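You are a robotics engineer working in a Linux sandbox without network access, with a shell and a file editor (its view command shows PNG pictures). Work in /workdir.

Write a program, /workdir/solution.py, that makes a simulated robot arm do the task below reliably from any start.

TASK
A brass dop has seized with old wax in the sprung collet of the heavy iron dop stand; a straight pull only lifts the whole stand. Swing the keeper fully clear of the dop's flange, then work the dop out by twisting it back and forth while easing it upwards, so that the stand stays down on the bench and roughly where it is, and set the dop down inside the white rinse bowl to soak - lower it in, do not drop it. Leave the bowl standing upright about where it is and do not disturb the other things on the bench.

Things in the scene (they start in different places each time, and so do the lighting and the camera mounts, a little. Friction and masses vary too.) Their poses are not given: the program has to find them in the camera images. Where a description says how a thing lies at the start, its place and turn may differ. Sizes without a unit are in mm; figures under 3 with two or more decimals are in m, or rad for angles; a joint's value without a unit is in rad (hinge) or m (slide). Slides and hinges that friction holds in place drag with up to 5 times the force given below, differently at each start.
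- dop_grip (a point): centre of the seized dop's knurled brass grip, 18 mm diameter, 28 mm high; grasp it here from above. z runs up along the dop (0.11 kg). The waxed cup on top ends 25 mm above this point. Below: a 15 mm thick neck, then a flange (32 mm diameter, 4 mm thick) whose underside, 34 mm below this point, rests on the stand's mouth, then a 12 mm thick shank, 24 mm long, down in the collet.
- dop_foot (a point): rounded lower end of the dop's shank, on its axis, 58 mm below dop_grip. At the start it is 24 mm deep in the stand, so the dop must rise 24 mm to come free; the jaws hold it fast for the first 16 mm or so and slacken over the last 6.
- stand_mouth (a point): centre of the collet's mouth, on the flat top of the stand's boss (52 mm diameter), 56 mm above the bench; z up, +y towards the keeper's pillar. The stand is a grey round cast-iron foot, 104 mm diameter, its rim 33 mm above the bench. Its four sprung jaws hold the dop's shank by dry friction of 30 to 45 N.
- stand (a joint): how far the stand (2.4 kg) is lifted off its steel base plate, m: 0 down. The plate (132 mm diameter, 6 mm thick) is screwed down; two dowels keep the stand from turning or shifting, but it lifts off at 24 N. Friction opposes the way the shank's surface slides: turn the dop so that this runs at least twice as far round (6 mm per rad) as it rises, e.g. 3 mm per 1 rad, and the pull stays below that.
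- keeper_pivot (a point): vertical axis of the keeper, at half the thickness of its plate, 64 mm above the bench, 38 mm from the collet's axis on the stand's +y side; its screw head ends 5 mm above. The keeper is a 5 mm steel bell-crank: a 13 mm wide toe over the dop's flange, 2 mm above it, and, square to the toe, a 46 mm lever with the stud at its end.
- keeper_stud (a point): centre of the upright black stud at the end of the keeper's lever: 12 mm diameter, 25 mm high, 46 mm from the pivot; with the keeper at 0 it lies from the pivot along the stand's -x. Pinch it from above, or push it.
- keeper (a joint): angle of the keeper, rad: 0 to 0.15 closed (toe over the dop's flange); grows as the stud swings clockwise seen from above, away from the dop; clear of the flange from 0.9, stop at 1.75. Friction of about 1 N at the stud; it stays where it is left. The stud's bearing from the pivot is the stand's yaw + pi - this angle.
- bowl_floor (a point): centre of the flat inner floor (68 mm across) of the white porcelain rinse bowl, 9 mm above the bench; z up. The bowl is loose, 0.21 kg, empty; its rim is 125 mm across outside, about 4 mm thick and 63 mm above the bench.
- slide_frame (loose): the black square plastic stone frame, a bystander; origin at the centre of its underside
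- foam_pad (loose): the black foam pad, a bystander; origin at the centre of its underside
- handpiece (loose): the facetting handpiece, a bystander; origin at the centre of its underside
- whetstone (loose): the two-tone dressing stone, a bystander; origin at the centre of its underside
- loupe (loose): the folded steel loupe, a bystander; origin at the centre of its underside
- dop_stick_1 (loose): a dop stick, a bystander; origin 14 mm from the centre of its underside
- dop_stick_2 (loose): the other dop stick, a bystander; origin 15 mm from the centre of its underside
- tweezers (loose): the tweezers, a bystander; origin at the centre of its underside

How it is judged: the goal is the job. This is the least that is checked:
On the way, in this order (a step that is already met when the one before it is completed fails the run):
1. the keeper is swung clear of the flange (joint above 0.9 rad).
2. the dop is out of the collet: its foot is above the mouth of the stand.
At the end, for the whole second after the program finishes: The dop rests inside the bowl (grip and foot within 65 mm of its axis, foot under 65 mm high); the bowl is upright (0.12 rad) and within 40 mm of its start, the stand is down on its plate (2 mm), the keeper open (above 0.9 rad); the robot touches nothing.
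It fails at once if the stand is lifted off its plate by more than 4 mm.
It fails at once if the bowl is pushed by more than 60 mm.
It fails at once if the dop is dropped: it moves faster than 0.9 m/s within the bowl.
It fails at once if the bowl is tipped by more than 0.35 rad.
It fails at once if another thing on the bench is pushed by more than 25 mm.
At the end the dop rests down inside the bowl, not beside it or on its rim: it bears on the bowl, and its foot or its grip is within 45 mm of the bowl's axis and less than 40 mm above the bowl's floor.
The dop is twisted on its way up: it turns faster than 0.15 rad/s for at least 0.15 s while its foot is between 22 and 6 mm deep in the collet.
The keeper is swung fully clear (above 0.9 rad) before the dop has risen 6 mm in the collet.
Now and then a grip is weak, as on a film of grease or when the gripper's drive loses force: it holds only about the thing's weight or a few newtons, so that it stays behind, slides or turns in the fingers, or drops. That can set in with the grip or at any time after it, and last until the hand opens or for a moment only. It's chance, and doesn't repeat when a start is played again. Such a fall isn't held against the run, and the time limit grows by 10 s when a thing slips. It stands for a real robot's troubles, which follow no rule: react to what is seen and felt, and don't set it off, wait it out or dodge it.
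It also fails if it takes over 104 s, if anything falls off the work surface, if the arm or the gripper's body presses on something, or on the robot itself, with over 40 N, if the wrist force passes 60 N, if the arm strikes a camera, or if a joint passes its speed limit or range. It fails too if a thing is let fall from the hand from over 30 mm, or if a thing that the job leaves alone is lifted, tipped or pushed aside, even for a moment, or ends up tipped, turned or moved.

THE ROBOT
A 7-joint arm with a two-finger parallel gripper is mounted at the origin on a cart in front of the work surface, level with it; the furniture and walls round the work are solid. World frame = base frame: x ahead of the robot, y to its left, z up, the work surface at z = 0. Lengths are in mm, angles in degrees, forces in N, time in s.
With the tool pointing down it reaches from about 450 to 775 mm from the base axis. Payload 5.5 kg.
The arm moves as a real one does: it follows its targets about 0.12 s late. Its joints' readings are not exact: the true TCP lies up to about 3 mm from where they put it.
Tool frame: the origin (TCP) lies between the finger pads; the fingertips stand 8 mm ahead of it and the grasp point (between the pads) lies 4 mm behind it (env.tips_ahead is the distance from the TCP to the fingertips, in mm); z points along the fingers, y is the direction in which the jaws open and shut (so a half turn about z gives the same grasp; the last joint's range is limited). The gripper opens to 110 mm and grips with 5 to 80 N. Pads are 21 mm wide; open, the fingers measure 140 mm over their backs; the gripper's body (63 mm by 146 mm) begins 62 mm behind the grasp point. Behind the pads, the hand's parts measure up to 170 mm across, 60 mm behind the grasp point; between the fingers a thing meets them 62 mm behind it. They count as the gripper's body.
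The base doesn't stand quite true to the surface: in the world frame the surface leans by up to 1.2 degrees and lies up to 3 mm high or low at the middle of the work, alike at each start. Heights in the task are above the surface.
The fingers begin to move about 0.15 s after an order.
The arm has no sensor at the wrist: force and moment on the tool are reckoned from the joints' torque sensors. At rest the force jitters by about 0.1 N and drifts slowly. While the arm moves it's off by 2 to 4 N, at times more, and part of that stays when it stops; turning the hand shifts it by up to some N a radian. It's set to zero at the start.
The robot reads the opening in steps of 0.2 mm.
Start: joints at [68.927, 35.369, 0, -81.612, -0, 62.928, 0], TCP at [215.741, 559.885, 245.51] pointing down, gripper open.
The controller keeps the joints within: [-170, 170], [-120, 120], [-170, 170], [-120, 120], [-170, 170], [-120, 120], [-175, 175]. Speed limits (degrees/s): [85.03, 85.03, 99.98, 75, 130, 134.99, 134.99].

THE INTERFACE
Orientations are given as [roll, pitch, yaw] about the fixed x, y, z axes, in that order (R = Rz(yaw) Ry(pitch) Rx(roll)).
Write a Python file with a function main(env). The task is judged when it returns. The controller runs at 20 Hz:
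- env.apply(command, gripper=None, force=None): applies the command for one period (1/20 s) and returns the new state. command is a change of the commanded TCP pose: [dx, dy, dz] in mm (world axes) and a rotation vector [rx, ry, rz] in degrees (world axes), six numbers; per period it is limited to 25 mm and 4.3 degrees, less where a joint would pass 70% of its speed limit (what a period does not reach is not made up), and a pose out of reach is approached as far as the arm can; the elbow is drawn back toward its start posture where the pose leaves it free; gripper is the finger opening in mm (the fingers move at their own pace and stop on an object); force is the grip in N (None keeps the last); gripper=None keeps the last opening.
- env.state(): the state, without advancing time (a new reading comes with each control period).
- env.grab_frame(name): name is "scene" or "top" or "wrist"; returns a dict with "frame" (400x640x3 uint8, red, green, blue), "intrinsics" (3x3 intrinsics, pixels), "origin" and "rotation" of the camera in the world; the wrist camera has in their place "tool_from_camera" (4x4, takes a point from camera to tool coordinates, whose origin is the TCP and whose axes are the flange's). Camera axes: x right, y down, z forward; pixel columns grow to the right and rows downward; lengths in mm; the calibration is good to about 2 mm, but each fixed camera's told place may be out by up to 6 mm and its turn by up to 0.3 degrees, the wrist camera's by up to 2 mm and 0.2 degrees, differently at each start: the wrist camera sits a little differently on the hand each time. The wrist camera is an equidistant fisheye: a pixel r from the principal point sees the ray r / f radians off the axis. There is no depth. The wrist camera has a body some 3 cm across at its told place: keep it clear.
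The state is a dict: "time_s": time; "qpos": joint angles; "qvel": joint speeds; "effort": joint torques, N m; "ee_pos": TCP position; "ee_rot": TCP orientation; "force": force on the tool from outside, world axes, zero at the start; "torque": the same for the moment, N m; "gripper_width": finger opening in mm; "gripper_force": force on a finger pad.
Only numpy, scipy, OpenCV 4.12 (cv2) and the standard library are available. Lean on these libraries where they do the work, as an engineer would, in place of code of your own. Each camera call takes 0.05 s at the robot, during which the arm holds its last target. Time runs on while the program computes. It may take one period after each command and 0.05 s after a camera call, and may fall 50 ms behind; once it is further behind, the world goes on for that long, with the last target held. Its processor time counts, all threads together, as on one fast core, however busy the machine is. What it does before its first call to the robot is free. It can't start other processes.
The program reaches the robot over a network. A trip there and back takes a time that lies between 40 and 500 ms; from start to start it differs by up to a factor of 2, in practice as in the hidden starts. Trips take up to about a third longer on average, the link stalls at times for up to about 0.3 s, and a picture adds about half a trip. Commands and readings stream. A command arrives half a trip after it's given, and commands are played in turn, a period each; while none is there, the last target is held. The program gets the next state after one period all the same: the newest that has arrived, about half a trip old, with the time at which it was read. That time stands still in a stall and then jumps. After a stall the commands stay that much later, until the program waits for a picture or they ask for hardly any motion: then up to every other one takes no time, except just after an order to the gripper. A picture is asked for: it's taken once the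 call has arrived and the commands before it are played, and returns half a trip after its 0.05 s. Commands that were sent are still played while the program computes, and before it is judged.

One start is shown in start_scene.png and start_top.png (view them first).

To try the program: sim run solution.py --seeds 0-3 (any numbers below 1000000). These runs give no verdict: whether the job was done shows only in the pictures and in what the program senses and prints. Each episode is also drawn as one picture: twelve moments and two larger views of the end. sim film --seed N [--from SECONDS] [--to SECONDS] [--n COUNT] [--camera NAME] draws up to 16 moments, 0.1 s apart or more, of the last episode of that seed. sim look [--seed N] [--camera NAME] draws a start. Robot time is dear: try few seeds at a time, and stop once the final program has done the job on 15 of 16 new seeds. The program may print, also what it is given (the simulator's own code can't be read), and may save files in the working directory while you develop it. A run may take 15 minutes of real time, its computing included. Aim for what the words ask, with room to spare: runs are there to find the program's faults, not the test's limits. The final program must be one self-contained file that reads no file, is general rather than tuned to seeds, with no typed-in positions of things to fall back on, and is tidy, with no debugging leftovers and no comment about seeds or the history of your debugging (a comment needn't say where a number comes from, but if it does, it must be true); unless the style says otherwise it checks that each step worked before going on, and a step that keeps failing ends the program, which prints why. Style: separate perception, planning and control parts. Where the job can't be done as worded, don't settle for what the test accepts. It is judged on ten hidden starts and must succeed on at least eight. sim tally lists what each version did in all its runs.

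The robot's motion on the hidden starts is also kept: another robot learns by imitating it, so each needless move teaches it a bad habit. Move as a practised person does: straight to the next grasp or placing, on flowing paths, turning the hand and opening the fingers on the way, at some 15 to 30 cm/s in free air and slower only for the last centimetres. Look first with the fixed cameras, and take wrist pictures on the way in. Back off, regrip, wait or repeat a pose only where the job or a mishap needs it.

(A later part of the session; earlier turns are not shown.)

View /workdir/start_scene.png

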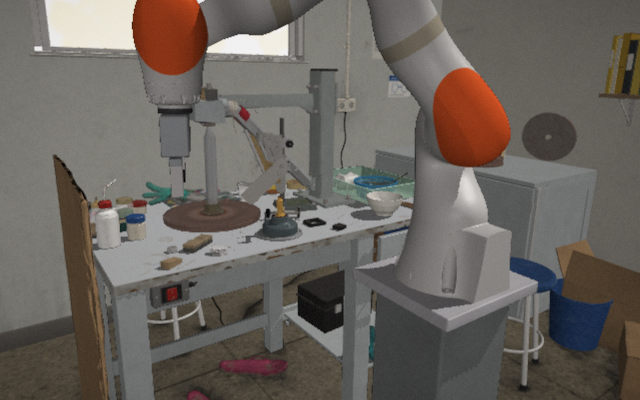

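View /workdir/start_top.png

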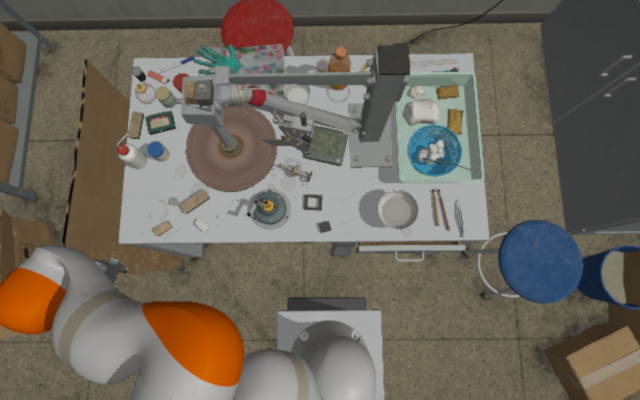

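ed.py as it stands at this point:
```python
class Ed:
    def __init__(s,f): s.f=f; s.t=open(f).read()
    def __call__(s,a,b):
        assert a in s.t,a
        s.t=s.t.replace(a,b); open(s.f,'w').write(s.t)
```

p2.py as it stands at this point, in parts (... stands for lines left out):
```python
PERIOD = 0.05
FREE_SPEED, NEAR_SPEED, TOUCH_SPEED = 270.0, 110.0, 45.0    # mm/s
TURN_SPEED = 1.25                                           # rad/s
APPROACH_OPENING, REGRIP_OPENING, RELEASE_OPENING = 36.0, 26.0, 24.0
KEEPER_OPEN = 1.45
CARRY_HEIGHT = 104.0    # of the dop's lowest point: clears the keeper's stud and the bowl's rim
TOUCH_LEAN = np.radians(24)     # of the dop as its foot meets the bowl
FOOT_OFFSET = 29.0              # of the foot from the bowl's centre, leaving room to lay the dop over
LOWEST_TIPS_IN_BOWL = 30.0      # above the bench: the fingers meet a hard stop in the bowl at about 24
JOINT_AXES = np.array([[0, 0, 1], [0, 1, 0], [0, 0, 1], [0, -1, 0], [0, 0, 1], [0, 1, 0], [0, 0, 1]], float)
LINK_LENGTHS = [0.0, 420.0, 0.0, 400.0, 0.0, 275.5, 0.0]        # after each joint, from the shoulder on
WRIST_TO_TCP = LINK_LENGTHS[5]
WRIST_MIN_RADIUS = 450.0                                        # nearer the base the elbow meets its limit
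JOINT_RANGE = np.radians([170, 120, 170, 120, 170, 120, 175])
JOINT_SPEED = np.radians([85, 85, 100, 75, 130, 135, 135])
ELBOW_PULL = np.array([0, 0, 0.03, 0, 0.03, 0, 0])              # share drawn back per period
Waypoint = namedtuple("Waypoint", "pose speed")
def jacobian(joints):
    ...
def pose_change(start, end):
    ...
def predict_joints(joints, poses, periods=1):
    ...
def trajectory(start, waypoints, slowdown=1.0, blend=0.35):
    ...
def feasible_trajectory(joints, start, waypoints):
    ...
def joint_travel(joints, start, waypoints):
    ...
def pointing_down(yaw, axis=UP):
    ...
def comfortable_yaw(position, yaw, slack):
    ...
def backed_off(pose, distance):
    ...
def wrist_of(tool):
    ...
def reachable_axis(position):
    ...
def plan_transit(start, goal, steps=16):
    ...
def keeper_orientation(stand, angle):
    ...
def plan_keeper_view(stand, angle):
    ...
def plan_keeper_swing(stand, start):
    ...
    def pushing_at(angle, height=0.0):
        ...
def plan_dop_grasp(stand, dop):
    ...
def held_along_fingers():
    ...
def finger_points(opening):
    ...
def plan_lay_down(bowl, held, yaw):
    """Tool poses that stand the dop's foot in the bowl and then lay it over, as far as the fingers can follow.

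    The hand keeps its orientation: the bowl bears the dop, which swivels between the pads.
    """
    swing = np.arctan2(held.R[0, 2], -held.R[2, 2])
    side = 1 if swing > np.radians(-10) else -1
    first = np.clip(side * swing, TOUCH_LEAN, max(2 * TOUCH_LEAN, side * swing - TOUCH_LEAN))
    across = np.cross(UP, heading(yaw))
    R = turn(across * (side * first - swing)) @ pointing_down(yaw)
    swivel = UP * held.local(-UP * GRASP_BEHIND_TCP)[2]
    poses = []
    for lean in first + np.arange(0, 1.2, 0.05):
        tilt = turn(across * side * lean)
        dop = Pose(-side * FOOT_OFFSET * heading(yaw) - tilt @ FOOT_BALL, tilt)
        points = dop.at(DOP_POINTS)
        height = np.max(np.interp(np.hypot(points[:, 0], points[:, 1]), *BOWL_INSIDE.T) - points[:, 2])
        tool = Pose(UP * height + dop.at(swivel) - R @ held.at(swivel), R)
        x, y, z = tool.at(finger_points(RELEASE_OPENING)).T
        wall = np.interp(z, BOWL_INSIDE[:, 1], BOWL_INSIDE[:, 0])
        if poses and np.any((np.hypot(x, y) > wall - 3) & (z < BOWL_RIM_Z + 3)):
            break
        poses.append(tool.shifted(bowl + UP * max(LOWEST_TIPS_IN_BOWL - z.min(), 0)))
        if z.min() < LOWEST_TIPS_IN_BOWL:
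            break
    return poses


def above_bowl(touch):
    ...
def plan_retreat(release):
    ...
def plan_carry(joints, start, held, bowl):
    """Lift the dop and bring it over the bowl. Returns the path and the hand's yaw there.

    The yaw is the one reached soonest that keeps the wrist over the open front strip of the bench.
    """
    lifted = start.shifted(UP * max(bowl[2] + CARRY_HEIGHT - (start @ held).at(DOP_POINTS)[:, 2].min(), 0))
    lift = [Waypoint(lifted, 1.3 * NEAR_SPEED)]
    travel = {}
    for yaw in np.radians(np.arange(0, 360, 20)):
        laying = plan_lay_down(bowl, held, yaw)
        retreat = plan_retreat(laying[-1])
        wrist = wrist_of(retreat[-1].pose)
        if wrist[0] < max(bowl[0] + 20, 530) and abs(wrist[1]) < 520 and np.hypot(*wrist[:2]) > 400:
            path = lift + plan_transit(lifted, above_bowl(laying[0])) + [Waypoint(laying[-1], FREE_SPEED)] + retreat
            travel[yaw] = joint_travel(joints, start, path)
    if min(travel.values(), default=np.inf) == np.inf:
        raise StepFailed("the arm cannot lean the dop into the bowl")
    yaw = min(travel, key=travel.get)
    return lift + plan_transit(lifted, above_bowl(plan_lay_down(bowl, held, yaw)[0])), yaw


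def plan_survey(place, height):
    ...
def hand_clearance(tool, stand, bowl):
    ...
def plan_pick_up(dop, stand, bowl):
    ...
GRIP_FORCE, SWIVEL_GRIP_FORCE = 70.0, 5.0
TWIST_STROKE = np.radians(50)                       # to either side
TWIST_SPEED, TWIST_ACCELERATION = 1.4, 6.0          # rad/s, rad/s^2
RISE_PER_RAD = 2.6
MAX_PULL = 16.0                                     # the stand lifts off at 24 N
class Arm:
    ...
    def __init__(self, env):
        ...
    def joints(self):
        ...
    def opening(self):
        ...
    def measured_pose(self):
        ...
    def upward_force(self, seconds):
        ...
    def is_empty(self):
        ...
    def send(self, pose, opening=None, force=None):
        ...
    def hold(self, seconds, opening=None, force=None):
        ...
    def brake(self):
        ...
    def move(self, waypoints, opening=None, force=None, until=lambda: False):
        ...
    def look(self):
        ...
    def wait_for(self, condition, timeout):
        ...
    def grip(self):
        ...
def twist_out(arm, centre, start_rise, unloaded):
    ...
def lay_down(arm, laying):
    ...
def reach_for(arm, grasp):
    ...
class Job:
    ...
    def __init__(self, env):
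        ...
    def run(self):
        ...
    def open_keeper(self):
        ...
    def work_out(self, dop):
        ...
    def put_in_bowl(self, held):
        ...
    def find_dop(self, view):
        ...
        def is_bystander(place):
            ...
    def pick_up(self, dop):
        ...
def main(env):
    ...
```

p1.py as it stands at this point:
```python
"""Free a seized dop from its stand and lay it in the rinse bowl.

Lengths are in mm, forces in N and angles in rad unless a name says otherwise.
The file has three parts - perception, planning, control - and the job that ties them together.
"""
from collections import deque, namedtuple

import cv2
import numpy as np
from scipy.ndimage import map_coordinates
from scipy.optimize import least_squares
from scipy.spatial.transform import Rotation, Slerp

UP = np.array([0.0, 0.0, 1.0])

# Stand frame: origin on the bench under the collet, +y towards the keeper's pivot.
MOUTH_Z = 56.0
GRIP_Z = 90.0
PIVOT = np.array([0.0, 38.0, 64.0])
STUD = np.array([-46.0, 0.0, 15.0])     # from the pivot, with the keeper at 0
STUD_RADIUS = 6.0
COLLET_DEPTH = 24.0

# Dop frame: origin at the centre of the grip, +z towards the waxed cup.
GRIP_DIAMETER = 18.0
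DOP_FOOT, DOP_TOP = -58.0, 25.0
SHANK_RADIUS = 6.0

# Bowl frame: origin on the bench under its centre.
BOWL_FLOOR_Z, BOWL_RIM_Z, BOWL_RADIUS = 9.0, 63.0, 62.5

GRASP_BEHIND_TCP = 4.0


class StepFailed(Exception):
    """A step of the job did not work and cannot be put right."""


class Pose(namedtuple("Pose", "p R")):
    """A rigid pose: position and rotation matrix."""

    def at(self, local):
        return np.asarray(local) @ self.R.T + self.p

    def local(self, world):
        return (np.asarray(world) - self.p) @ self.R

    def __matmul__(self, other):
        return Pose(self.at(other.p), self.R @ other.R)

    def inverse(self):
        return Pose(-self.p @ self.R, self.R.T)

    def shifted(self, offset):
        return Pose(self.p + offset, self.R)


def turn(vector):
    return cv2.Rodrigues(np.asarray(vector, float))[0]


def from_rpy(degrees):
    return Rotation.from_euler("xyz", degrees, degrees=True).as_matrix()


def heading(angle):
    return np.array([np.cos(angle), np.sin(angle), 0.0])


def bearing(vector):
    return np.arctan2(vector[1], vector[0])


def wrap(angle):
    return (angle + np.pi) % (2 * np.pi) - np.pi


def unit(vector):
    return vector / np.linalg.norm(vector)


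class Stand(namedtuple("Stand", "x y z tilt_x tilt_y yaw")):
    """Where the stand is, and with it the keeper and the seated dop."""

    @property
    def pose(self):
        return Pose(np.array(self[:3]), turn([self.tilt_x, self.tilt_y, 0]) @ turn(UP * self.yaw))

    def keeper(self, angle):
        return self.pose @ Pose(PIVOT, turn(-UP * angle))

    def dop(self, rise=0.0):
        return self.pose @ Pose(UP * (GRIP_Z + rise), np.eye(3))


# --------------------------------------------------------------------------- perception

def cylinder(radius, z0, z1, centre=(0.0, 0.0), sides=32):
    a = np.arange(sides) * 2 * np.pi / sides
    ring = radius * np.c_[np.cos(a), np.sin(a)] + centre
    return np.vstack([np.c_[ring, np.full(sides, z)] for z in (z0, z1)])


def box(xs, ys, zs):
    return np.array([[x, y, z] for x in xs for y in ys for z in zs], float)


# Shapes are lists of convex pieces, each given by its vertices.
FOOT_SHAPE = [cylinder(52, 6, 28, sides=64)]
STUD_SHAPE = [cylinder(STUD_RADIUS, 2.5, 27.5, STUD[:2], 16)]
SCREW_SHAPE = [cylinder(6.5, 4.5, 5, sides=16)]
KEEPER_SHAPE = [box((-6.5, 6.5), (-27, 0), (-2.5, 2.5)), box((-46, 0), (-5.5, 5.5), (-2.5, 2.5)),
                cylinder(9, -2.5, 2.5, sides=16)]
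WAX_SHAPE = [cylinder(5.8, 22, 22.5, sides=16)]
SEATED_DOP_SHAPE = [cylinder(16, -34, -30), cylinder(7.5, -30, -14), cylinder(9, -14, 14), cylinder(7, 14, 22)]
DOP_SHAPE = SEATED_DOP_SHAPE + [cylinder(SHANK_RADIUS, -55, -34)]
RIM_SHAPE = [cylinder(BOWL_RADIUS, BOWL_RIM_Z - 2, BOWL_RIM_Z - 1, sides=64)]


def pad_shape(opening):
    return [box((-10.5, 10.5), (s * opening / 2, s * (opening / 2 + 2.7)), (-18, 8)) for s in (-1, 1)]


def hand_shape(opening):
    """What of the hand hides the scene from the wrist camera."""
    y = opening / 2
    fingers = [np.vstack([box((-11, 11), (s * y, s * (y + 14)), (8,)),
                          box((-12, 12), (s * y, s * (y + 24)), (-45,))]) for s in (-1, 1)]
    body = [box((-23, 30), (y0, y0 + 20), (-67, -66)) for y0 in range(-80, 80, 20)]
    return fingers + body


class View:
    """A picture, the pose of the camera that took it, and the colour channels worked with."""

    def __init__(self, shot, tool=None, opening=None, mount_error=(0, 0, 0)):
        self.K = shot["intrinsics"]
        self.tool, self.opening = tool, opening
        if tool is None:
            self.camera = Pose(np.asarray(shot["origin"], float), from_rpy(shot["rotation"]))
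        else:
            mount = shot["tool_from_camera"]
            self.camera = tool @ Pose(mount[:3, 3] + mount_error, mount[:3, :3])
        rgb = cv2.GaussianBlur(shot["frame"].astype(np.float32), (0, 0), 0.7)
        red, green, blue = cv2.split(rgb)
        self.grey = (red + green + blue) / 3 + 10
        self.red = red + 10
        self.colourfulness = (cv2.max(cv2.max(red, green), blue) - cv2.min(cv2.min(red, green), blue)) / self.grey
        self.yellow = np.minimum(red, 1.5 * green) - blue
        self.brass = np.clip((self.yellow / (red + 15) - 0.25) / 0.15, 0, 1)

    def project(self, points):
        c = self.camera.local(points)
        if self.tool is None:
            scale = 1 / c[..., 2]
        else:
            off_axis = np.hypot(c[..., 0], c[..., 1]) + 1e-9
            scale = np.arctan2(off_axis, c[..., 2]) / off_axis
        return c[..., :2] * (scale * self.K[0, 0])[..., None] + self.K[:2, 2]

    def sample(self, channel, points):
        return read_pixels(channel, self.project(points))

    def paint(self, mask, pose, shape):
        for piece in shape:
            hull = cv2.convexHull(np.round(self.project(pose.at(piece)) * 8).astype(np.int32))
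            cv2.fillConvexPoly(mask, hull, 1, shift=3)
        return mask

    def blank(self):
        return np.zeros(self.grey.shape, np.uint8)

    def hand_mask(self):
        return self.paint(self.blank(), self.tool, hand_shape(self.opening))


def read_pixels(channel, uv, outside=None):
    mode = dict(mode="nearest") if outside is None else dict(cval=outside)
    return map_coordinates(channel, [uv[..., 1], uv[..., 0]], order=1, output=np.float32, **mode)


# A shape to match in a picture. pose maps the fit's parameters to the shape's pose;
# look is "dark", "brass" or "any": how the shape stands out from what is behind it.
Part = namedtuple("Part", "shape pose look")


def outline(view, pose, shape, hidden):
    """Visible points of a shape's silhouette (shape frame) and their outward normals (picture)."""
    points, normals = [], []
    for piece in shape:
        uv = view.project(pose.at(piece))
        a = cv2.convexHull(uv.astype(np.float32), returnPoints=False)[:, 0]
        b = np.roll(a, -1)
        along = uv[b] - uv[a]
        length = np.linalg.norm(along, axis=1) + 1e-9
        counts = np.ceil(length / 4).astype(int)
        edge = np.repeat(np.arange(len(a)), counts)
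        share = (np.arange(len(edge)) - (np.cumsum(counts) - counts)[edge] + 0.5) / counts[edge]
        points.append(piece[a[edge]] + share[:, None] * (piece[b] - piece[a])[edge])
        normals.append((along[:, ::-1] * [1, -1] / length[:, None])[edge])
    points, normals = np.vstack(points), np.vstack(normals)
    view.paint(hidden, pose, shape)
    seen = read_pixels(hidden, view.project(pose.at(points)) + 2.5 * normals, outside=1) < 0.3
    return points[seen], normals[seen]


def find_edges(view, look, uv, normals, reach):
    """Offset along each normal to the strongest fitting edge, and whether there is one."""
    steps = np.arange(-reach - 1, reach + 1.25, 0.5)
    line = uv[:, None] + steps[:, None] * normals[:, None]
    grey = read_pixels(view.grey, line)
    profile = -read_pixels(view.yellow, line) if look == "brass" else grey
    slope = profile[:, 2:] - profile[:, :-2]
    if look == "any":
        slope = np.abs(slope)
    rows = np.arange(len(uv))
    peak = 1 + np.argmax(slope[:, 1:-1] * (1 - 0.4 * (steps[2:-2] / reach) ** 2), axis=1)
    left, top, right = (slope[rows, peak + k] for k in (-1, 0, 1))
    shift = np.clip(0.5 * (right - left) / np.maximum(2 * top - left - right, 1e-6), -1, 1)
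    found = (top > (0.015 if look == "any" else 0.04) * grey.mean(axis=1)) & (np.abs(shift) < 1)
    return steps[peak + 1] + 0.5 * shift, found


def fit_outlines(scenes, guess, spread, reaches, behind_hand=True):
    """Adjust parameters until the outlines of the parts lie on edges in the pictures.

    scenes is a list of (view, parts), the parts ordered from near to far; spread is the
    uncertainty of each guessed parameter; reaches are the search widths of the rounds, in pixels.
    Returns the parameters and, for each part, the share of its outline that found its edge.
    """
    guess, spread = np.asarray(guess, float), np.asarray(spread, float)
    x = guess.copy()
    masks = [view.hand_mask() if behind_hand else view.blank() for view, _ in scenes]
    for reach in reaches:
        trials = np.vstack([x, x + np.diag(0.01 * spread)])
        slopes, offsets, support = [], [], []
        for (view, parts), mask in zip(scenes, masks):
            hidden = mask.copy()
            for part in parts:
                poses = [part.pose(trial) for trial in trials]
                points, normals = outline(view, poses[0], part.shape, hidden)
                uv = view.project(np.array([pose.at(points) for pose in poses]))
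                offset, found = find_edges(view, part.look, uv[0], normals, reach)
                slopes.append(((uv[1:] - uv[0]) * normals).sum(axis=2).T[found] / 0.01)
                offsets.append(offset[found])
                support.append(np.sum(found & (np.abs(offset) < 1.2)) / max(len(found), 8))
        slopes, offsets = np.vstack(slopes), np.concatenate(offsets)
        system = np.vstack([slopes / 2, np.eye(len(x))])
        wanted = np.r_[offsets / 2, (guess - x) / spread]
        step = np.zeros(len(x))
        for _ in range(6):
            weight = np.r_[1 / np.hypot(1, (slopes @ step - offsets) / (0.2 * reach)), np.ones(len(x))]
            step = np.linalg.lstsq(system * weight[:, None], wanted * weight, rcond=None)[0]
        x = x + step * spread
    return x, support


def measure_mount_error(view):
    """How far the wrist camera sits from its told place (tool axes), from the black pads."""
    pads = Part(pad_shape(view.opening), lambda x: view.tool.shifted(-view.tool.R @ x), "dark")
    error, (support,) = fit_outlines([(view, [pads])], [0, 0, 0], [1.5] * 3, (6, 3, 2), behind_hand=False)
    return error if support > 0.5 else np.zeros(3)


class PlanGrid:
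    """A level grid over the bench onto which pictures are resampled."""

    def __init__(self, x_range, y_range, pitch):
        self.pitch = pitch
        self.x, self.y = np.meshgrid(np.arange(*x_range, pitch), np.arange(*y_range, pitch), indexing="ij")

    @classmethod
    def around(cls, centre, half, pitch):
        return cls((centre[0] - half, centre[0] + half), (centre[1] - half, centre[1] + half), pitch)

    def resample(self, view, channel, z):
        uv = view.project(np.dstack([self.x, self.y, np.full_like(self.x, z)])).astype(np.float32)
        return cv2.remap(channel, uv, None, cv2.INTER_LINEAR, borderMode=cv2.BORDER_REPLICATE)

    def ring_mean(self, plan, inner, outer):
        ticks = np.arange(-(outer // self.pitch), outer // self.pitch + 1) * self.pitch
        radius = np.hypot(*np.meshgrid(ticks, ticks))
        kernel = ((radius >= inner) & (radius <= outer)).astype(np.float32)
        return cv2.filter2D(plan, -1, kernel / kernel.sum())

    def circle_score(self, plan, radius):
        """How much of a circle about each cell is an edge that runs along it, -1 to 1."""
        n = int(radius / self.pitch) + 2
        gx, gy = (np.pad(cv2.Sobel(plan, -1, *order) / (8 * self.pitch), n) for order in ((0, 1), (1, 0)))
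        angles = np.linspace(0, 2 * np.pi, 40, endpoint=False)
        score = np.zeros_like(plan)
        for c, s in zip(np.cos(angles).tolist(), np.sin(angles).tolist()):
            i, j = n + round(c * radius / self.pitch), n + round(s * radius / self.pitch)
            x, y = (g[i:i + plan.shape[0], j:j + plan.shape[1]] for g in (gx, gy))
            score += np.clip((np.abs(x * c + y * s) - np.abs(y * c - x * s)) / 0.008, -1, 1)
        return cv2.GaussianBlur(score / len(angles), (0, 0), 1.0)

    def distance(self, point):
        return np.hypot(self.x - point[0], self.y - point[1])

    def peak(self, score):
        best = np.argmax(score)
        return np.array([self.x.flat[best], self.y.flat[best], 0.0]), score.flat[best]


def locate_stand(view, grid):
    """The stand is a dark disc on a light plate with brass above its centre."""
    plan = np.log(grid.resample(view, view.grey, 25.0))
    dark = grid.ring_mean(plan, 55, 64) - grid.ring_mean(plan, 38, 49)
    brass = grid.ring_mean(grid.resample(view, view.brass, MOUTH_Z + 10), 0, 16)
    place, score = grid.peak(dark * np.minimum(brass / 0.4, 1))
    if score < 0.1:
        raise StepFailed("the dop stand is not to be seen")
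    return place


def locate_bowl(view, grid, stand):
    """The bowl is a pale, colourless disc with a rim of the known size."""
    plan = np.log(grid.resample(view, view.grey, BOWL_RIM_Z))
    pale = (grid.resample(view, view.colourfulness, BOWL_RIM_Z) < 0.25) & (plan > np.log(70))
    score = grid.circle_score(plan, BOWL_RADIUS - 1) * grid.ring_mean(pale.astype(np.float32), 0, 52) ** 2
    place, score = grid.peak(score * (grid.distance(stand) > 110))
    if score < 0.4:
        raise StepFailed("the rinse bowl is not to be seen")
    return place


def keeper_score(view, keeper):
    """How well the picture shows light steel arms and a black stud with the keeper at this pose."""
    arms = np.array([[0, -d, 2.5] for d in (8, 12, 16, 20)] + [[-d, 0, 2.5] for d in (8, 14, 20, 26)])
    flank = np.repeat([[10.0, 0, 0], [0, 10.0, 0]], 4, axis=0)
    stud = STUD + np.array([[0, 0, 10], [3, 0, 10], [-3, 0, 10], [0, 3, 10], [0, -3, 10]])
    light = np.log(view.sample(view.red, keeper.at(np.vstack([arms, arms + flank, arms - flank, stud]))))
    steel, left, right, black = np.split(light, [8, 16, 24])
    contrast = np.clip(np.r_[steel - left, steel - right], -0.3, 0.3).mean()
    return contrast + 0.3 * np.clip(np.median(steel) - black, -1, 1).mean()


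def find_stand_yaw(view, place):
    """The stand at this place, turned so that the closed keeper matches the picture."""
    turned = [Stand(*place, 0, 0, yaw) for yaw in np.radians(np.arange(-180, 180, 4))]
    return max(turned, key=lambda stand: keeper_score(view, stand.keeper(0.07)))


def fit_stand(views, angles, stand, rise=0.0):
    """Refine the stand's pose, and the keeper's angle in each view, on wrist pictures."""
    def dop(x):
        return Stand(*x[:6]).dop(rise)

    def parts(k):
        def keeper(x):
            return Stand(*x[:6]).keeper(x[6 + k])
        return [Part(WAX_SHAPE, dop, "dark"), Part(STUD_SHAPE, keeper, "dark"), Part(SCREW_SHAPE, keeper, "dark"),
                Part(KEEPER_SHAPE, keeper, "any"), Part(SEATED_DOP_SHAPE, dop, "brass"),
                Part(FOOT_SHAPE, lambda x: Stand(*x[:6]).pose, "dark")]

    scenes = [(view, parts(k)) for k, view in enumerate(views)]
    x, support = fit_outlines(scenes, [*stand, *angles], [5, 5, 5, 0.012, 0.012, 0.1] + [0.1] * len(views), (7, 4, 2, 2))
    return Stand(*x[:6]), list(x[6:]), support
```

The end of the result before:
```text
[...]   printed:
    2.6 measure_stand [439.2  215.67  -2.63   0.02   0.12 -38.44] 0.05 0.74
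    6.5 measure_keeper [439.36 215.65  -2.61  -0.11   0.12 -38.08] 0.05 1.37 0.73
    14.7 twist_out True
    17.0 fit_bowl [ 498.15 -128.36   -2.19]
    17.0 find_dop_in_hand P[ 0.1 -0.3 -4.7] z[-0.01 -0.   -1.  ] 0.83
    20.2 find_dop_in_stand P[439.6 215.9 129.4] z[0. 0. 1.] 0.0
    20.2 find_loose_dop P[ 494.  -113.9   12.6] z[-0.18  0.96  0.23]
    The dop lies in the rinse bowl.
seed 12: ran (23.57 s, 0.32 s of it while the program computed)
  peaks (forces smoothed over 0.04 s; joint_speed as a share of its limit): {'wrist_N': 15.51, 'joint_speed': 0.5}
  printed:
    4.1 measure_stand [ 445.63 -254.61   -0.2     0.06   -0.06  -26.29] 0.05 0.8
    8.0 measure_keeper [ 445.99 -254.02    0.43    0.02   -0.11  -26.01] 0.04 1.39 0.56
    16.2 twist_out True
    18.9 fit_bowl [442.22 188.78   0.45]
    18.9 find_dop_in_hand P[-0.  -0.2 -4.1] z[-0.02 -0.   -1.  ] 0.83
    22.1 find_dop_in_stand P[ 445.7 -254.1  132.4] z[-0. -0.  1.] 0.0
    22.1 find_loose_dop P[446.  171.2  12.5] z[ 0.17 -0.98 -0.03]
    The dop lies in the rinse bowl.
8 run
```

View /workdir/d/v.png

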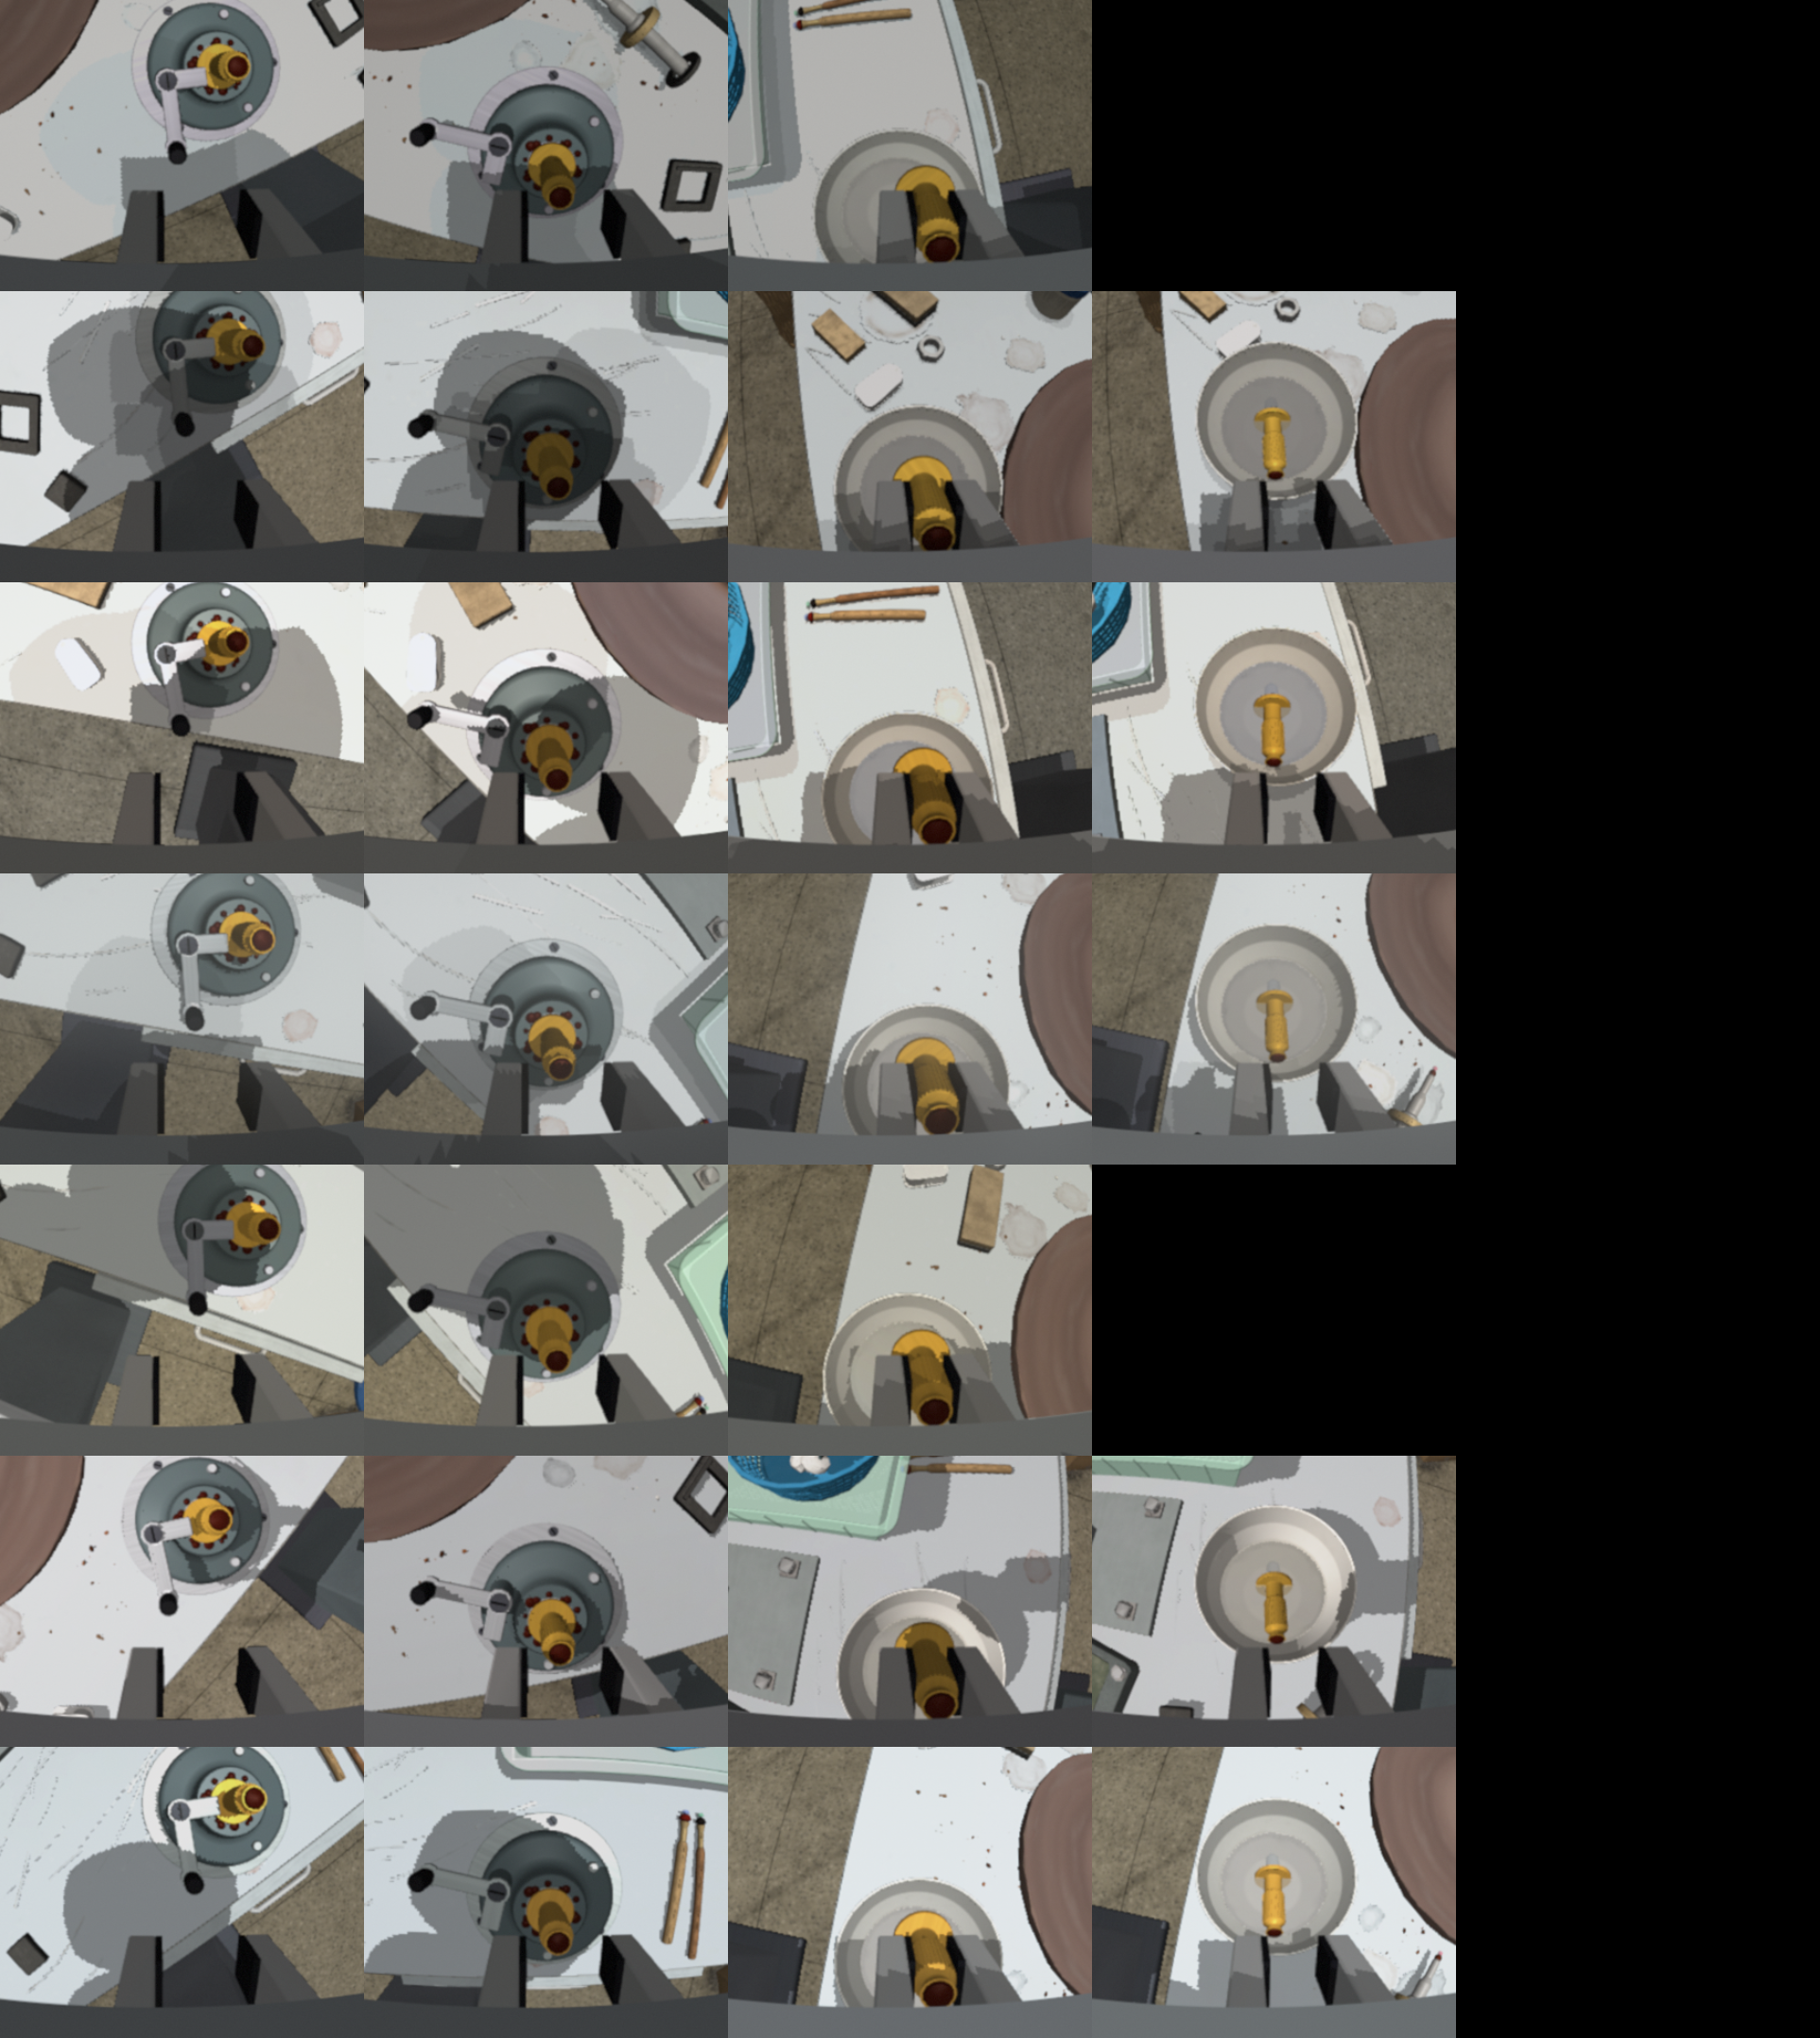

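```bash
cd /workdir; python3 - <<'E'
from ed import Ed
r=Ed('p1.py')
def between(a,b): return r.t[r.t.index(a):r.t.index(b)]
r(between("def fit_bowl","def dop_overlap"),'''def fit_bowl(view, guess):
    """Refine the bowl's place on the rings it shows from above. Also returns how well they match."""
    hidden = cv2.dilate(view.hand_mask(), np.ones((5, 5), np.uint8))
    grid, light = PlanGrid.around(guess, 92, 1.25), np.where(hidden, np.nan, np.log(view.grey))
    score = sum(grid.circle_score(grid.resample(view, light, guess[2] + z), radius) for radius, z in BOWL_RINGS)
    start = grid.peak(score * (grid.distance(guess) < 28))[0] + UP * guess[2]
    rings = [Part([cylinder(radius, z - 0.1, z, sides=64)], lambda x: Pose(x, np.eye(3)), "any")
             for radius, z in BOWL_RINGS]
    place, support = fit_outlines([(view, hidden, rings)], start, [3, 3, 0.5], (3, 2))
    return place, np.mean(support)


''')
r(between("BOWL_RINGS =","DOP_POINTS"),"BOWL_RINGS = [(47.0, 24.0), (56.5, 42.0), (61.5, 62.0)]     # radius and height of its visible circles\n")
r("gx, gy = (np.pad(cv2.Sobel(plan, -1, *order) / (8 * self.pitch), n) for order in ((0, 1), (1, 0)))","gx, gy = (np.pad(np.nan_to_num(cv2.Sobel(plan, -1, *order)) / (8 * self.pitch), n)\n                  for order in ((0, 1), (1, 0)))")
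E
cat > t7.py <<'E'
exec(open('p1.py').read())
import pickle,glob,time
np.set_printoptions(precision=2,suppress=True,linewidth=200)
def mk(f,e=(0,0,0)):
    st=f.get('st2',f['st']); return View(f,Pose(st['ee_pos'],from_rpy(st['ee_rot'])),st['gripper_width'],e)
G=PlanGrid((280,780),(-620,620),2.5); ims=[]; D=[]
for n in sorted(glob.glob('d/r*.pkl')):
    P=pickle.load(open(n,'rb'))['pics']; top=View(P[0]); s=locate_stand(top,G); b=locate_bowl(top,G,s)
    e=measure_mount_error(mk(P[1])); v=mk(P[1],e); st,a,m=measure_stand(v,s); st,a,m=measure_keeper([v,mk(P[2],e)],a,st,1.38)
    b=b+st.pose.p-s; b[2]-=st.pose.local(b)[2]; out=[]
    for f in P[3:5]:
        v=mk(f,e); t=time.time(); p,m=fit_bowl(v,b); out+=[p-b,round(m,2)]; D.append((v,p))
        if f is P[3]:
            im=cv2.resize(f['frame'][150:320,230:430,::-1],None,fx=2.4,fy=2.4,interpolation=cv2.INTER_CUBIC)
            for r,z in BOWL_RINGS:
                for u in (v.project(p+cylinder(r,z,z))-[230,150]+.5)*2.4-.5: cv2.circle(im,tuple(int(a) for a in u.round()),1,(0,0,255),-1)
            ims.append(im)
    print(n,st.pose.p,b,*out,round(time.time()-t,2))
ims+=[ims[0]*0]*(-len(ims)%4); cv2.imwrite('d/m.png',np.vstack([np.hstack(ims[i:i+4]) for i in range(0,len(ims),4)]))
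a=np.linspace(0,6.283,90); C=np.c_[np.cos(a),np.sin(a),0*a]; R=np.arange(40,68,.25); Z=np.arange(15,70,1.); sc=0
for v,p in D:
    g=np.log(v.grey); P=p+R[None,:,None,None]*C+UP*Z[:,None,None,None]; sc=sc+np.clip(np.abs(v.sample(g,P+.5*C)-v.sample(g,P-.5*C)),0,.05).mean(2)
for i,j in np.argwhere(sc==cv2.dilate(sc,np.ones((9,7)))): print(R[j],Z[i],sc[i,j]/len(D))
E
python3 t7.py
```

View /workdir/d/m.png

```text
d/r0.pkl [440.55 254.2   -2.06] [ 443.05 -138.3    -3.38] [ 6.74 -3.62 -0.01] 0.72 [ 6.6  -2.43 -0.12] 0.74 0.02
d/r1.pkl [ 444.68 -223.69   -0.92] [474.68 171.31  -1.26] [-3.72  5.98 -0.19] 0.86 [-4.64  5.03 -0.27] 0.68 0.02
d/r10.pkl [ 445.31 -208.09   -1.31] [437.81 241.91  -0.69] [-3.28  7.04 -0.1 ] 0.81 0.02
d/r11.pkl [439.36 215.65  -2.61] [ 504.36 -121.85   -2.09] [-5.87 -6.09 -0.05] 0.74 [ -4.99 -12.26  -0.51] 0.74 0.02
d/r12.pkl [ 445.99 -254.02    0.43] [438.49 183.48   0.58] [ 4.39  5.57 -0.11] 0.77 [ 4.34  7.09 -0.23] 0.54 0.02
d/r2.pkl [443.37 181.32  -2.33] [480.87 -86.18  -1.82] [-1.56 -7.83 -0.08] 0.84 [ -0.04 -14.52  -0.66] 0.9 0.02
d/r3.pkl [ 483.51 -144.52   -1.29] [521.01 110.48  -1.36] [ 7.36  5.24 -0.12] 0.73 [ 7.18  4.24 -0.16] 0.68 0.02
d/r4.pkl [489.74 154.69  -3.14] [ 467.24 -117.81   -3.42] [ 8.36 -8.18 -0.15] 0.91 [  6.56 -16.76  -0.74] 0.93 0.01
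d/r5.pkl [ 438.63 -229.83   -0.6 ] [453.63 152.67  -0.81] [-1.04  7.26 -0.14] 0.9 [-1.37 10.84 -0.37] 0.64 0.02
d/r6.pkl [476.85 147.05  -1.8 ] [ 436.85 -170.45   -2.48] [ 9.21 -8.64 -0.1 ] 0.86 0.02
d/r7.pkl [ 444.57 -151.03   -0.44] [447.07 348.97  -1.44] [ 8.71 17.06 -0.14] 0.89 [10.85 20.94 -0.38] 0.8 0.02
d/r8.pkl [445.33 298.51  -3.06] [ 447.83 -168.99   -3.52] [ 1.51 -7.42 -0.01] 0.93 [ -1.21 -16.67  -0.17] 0.95 0.01
d/r9.pkl [ 463.03 -160.03   -1.02] [440.53 167.47  -1.02] [ 9.39  7.17 -0.14] 0.86 [ 8.59 11.09 -0.49] 0.78 0.01
67.75 17.0 0.017416315
46.0 26.0 0.032917388
55.5 44.0 0.03744032
42.0 61.0 0.01733192
60.75 61.0 0.038709152
47.5 63.0 0.017025659
43.5 69.0 0.017387353
67.75 69.0 0.007938833
```

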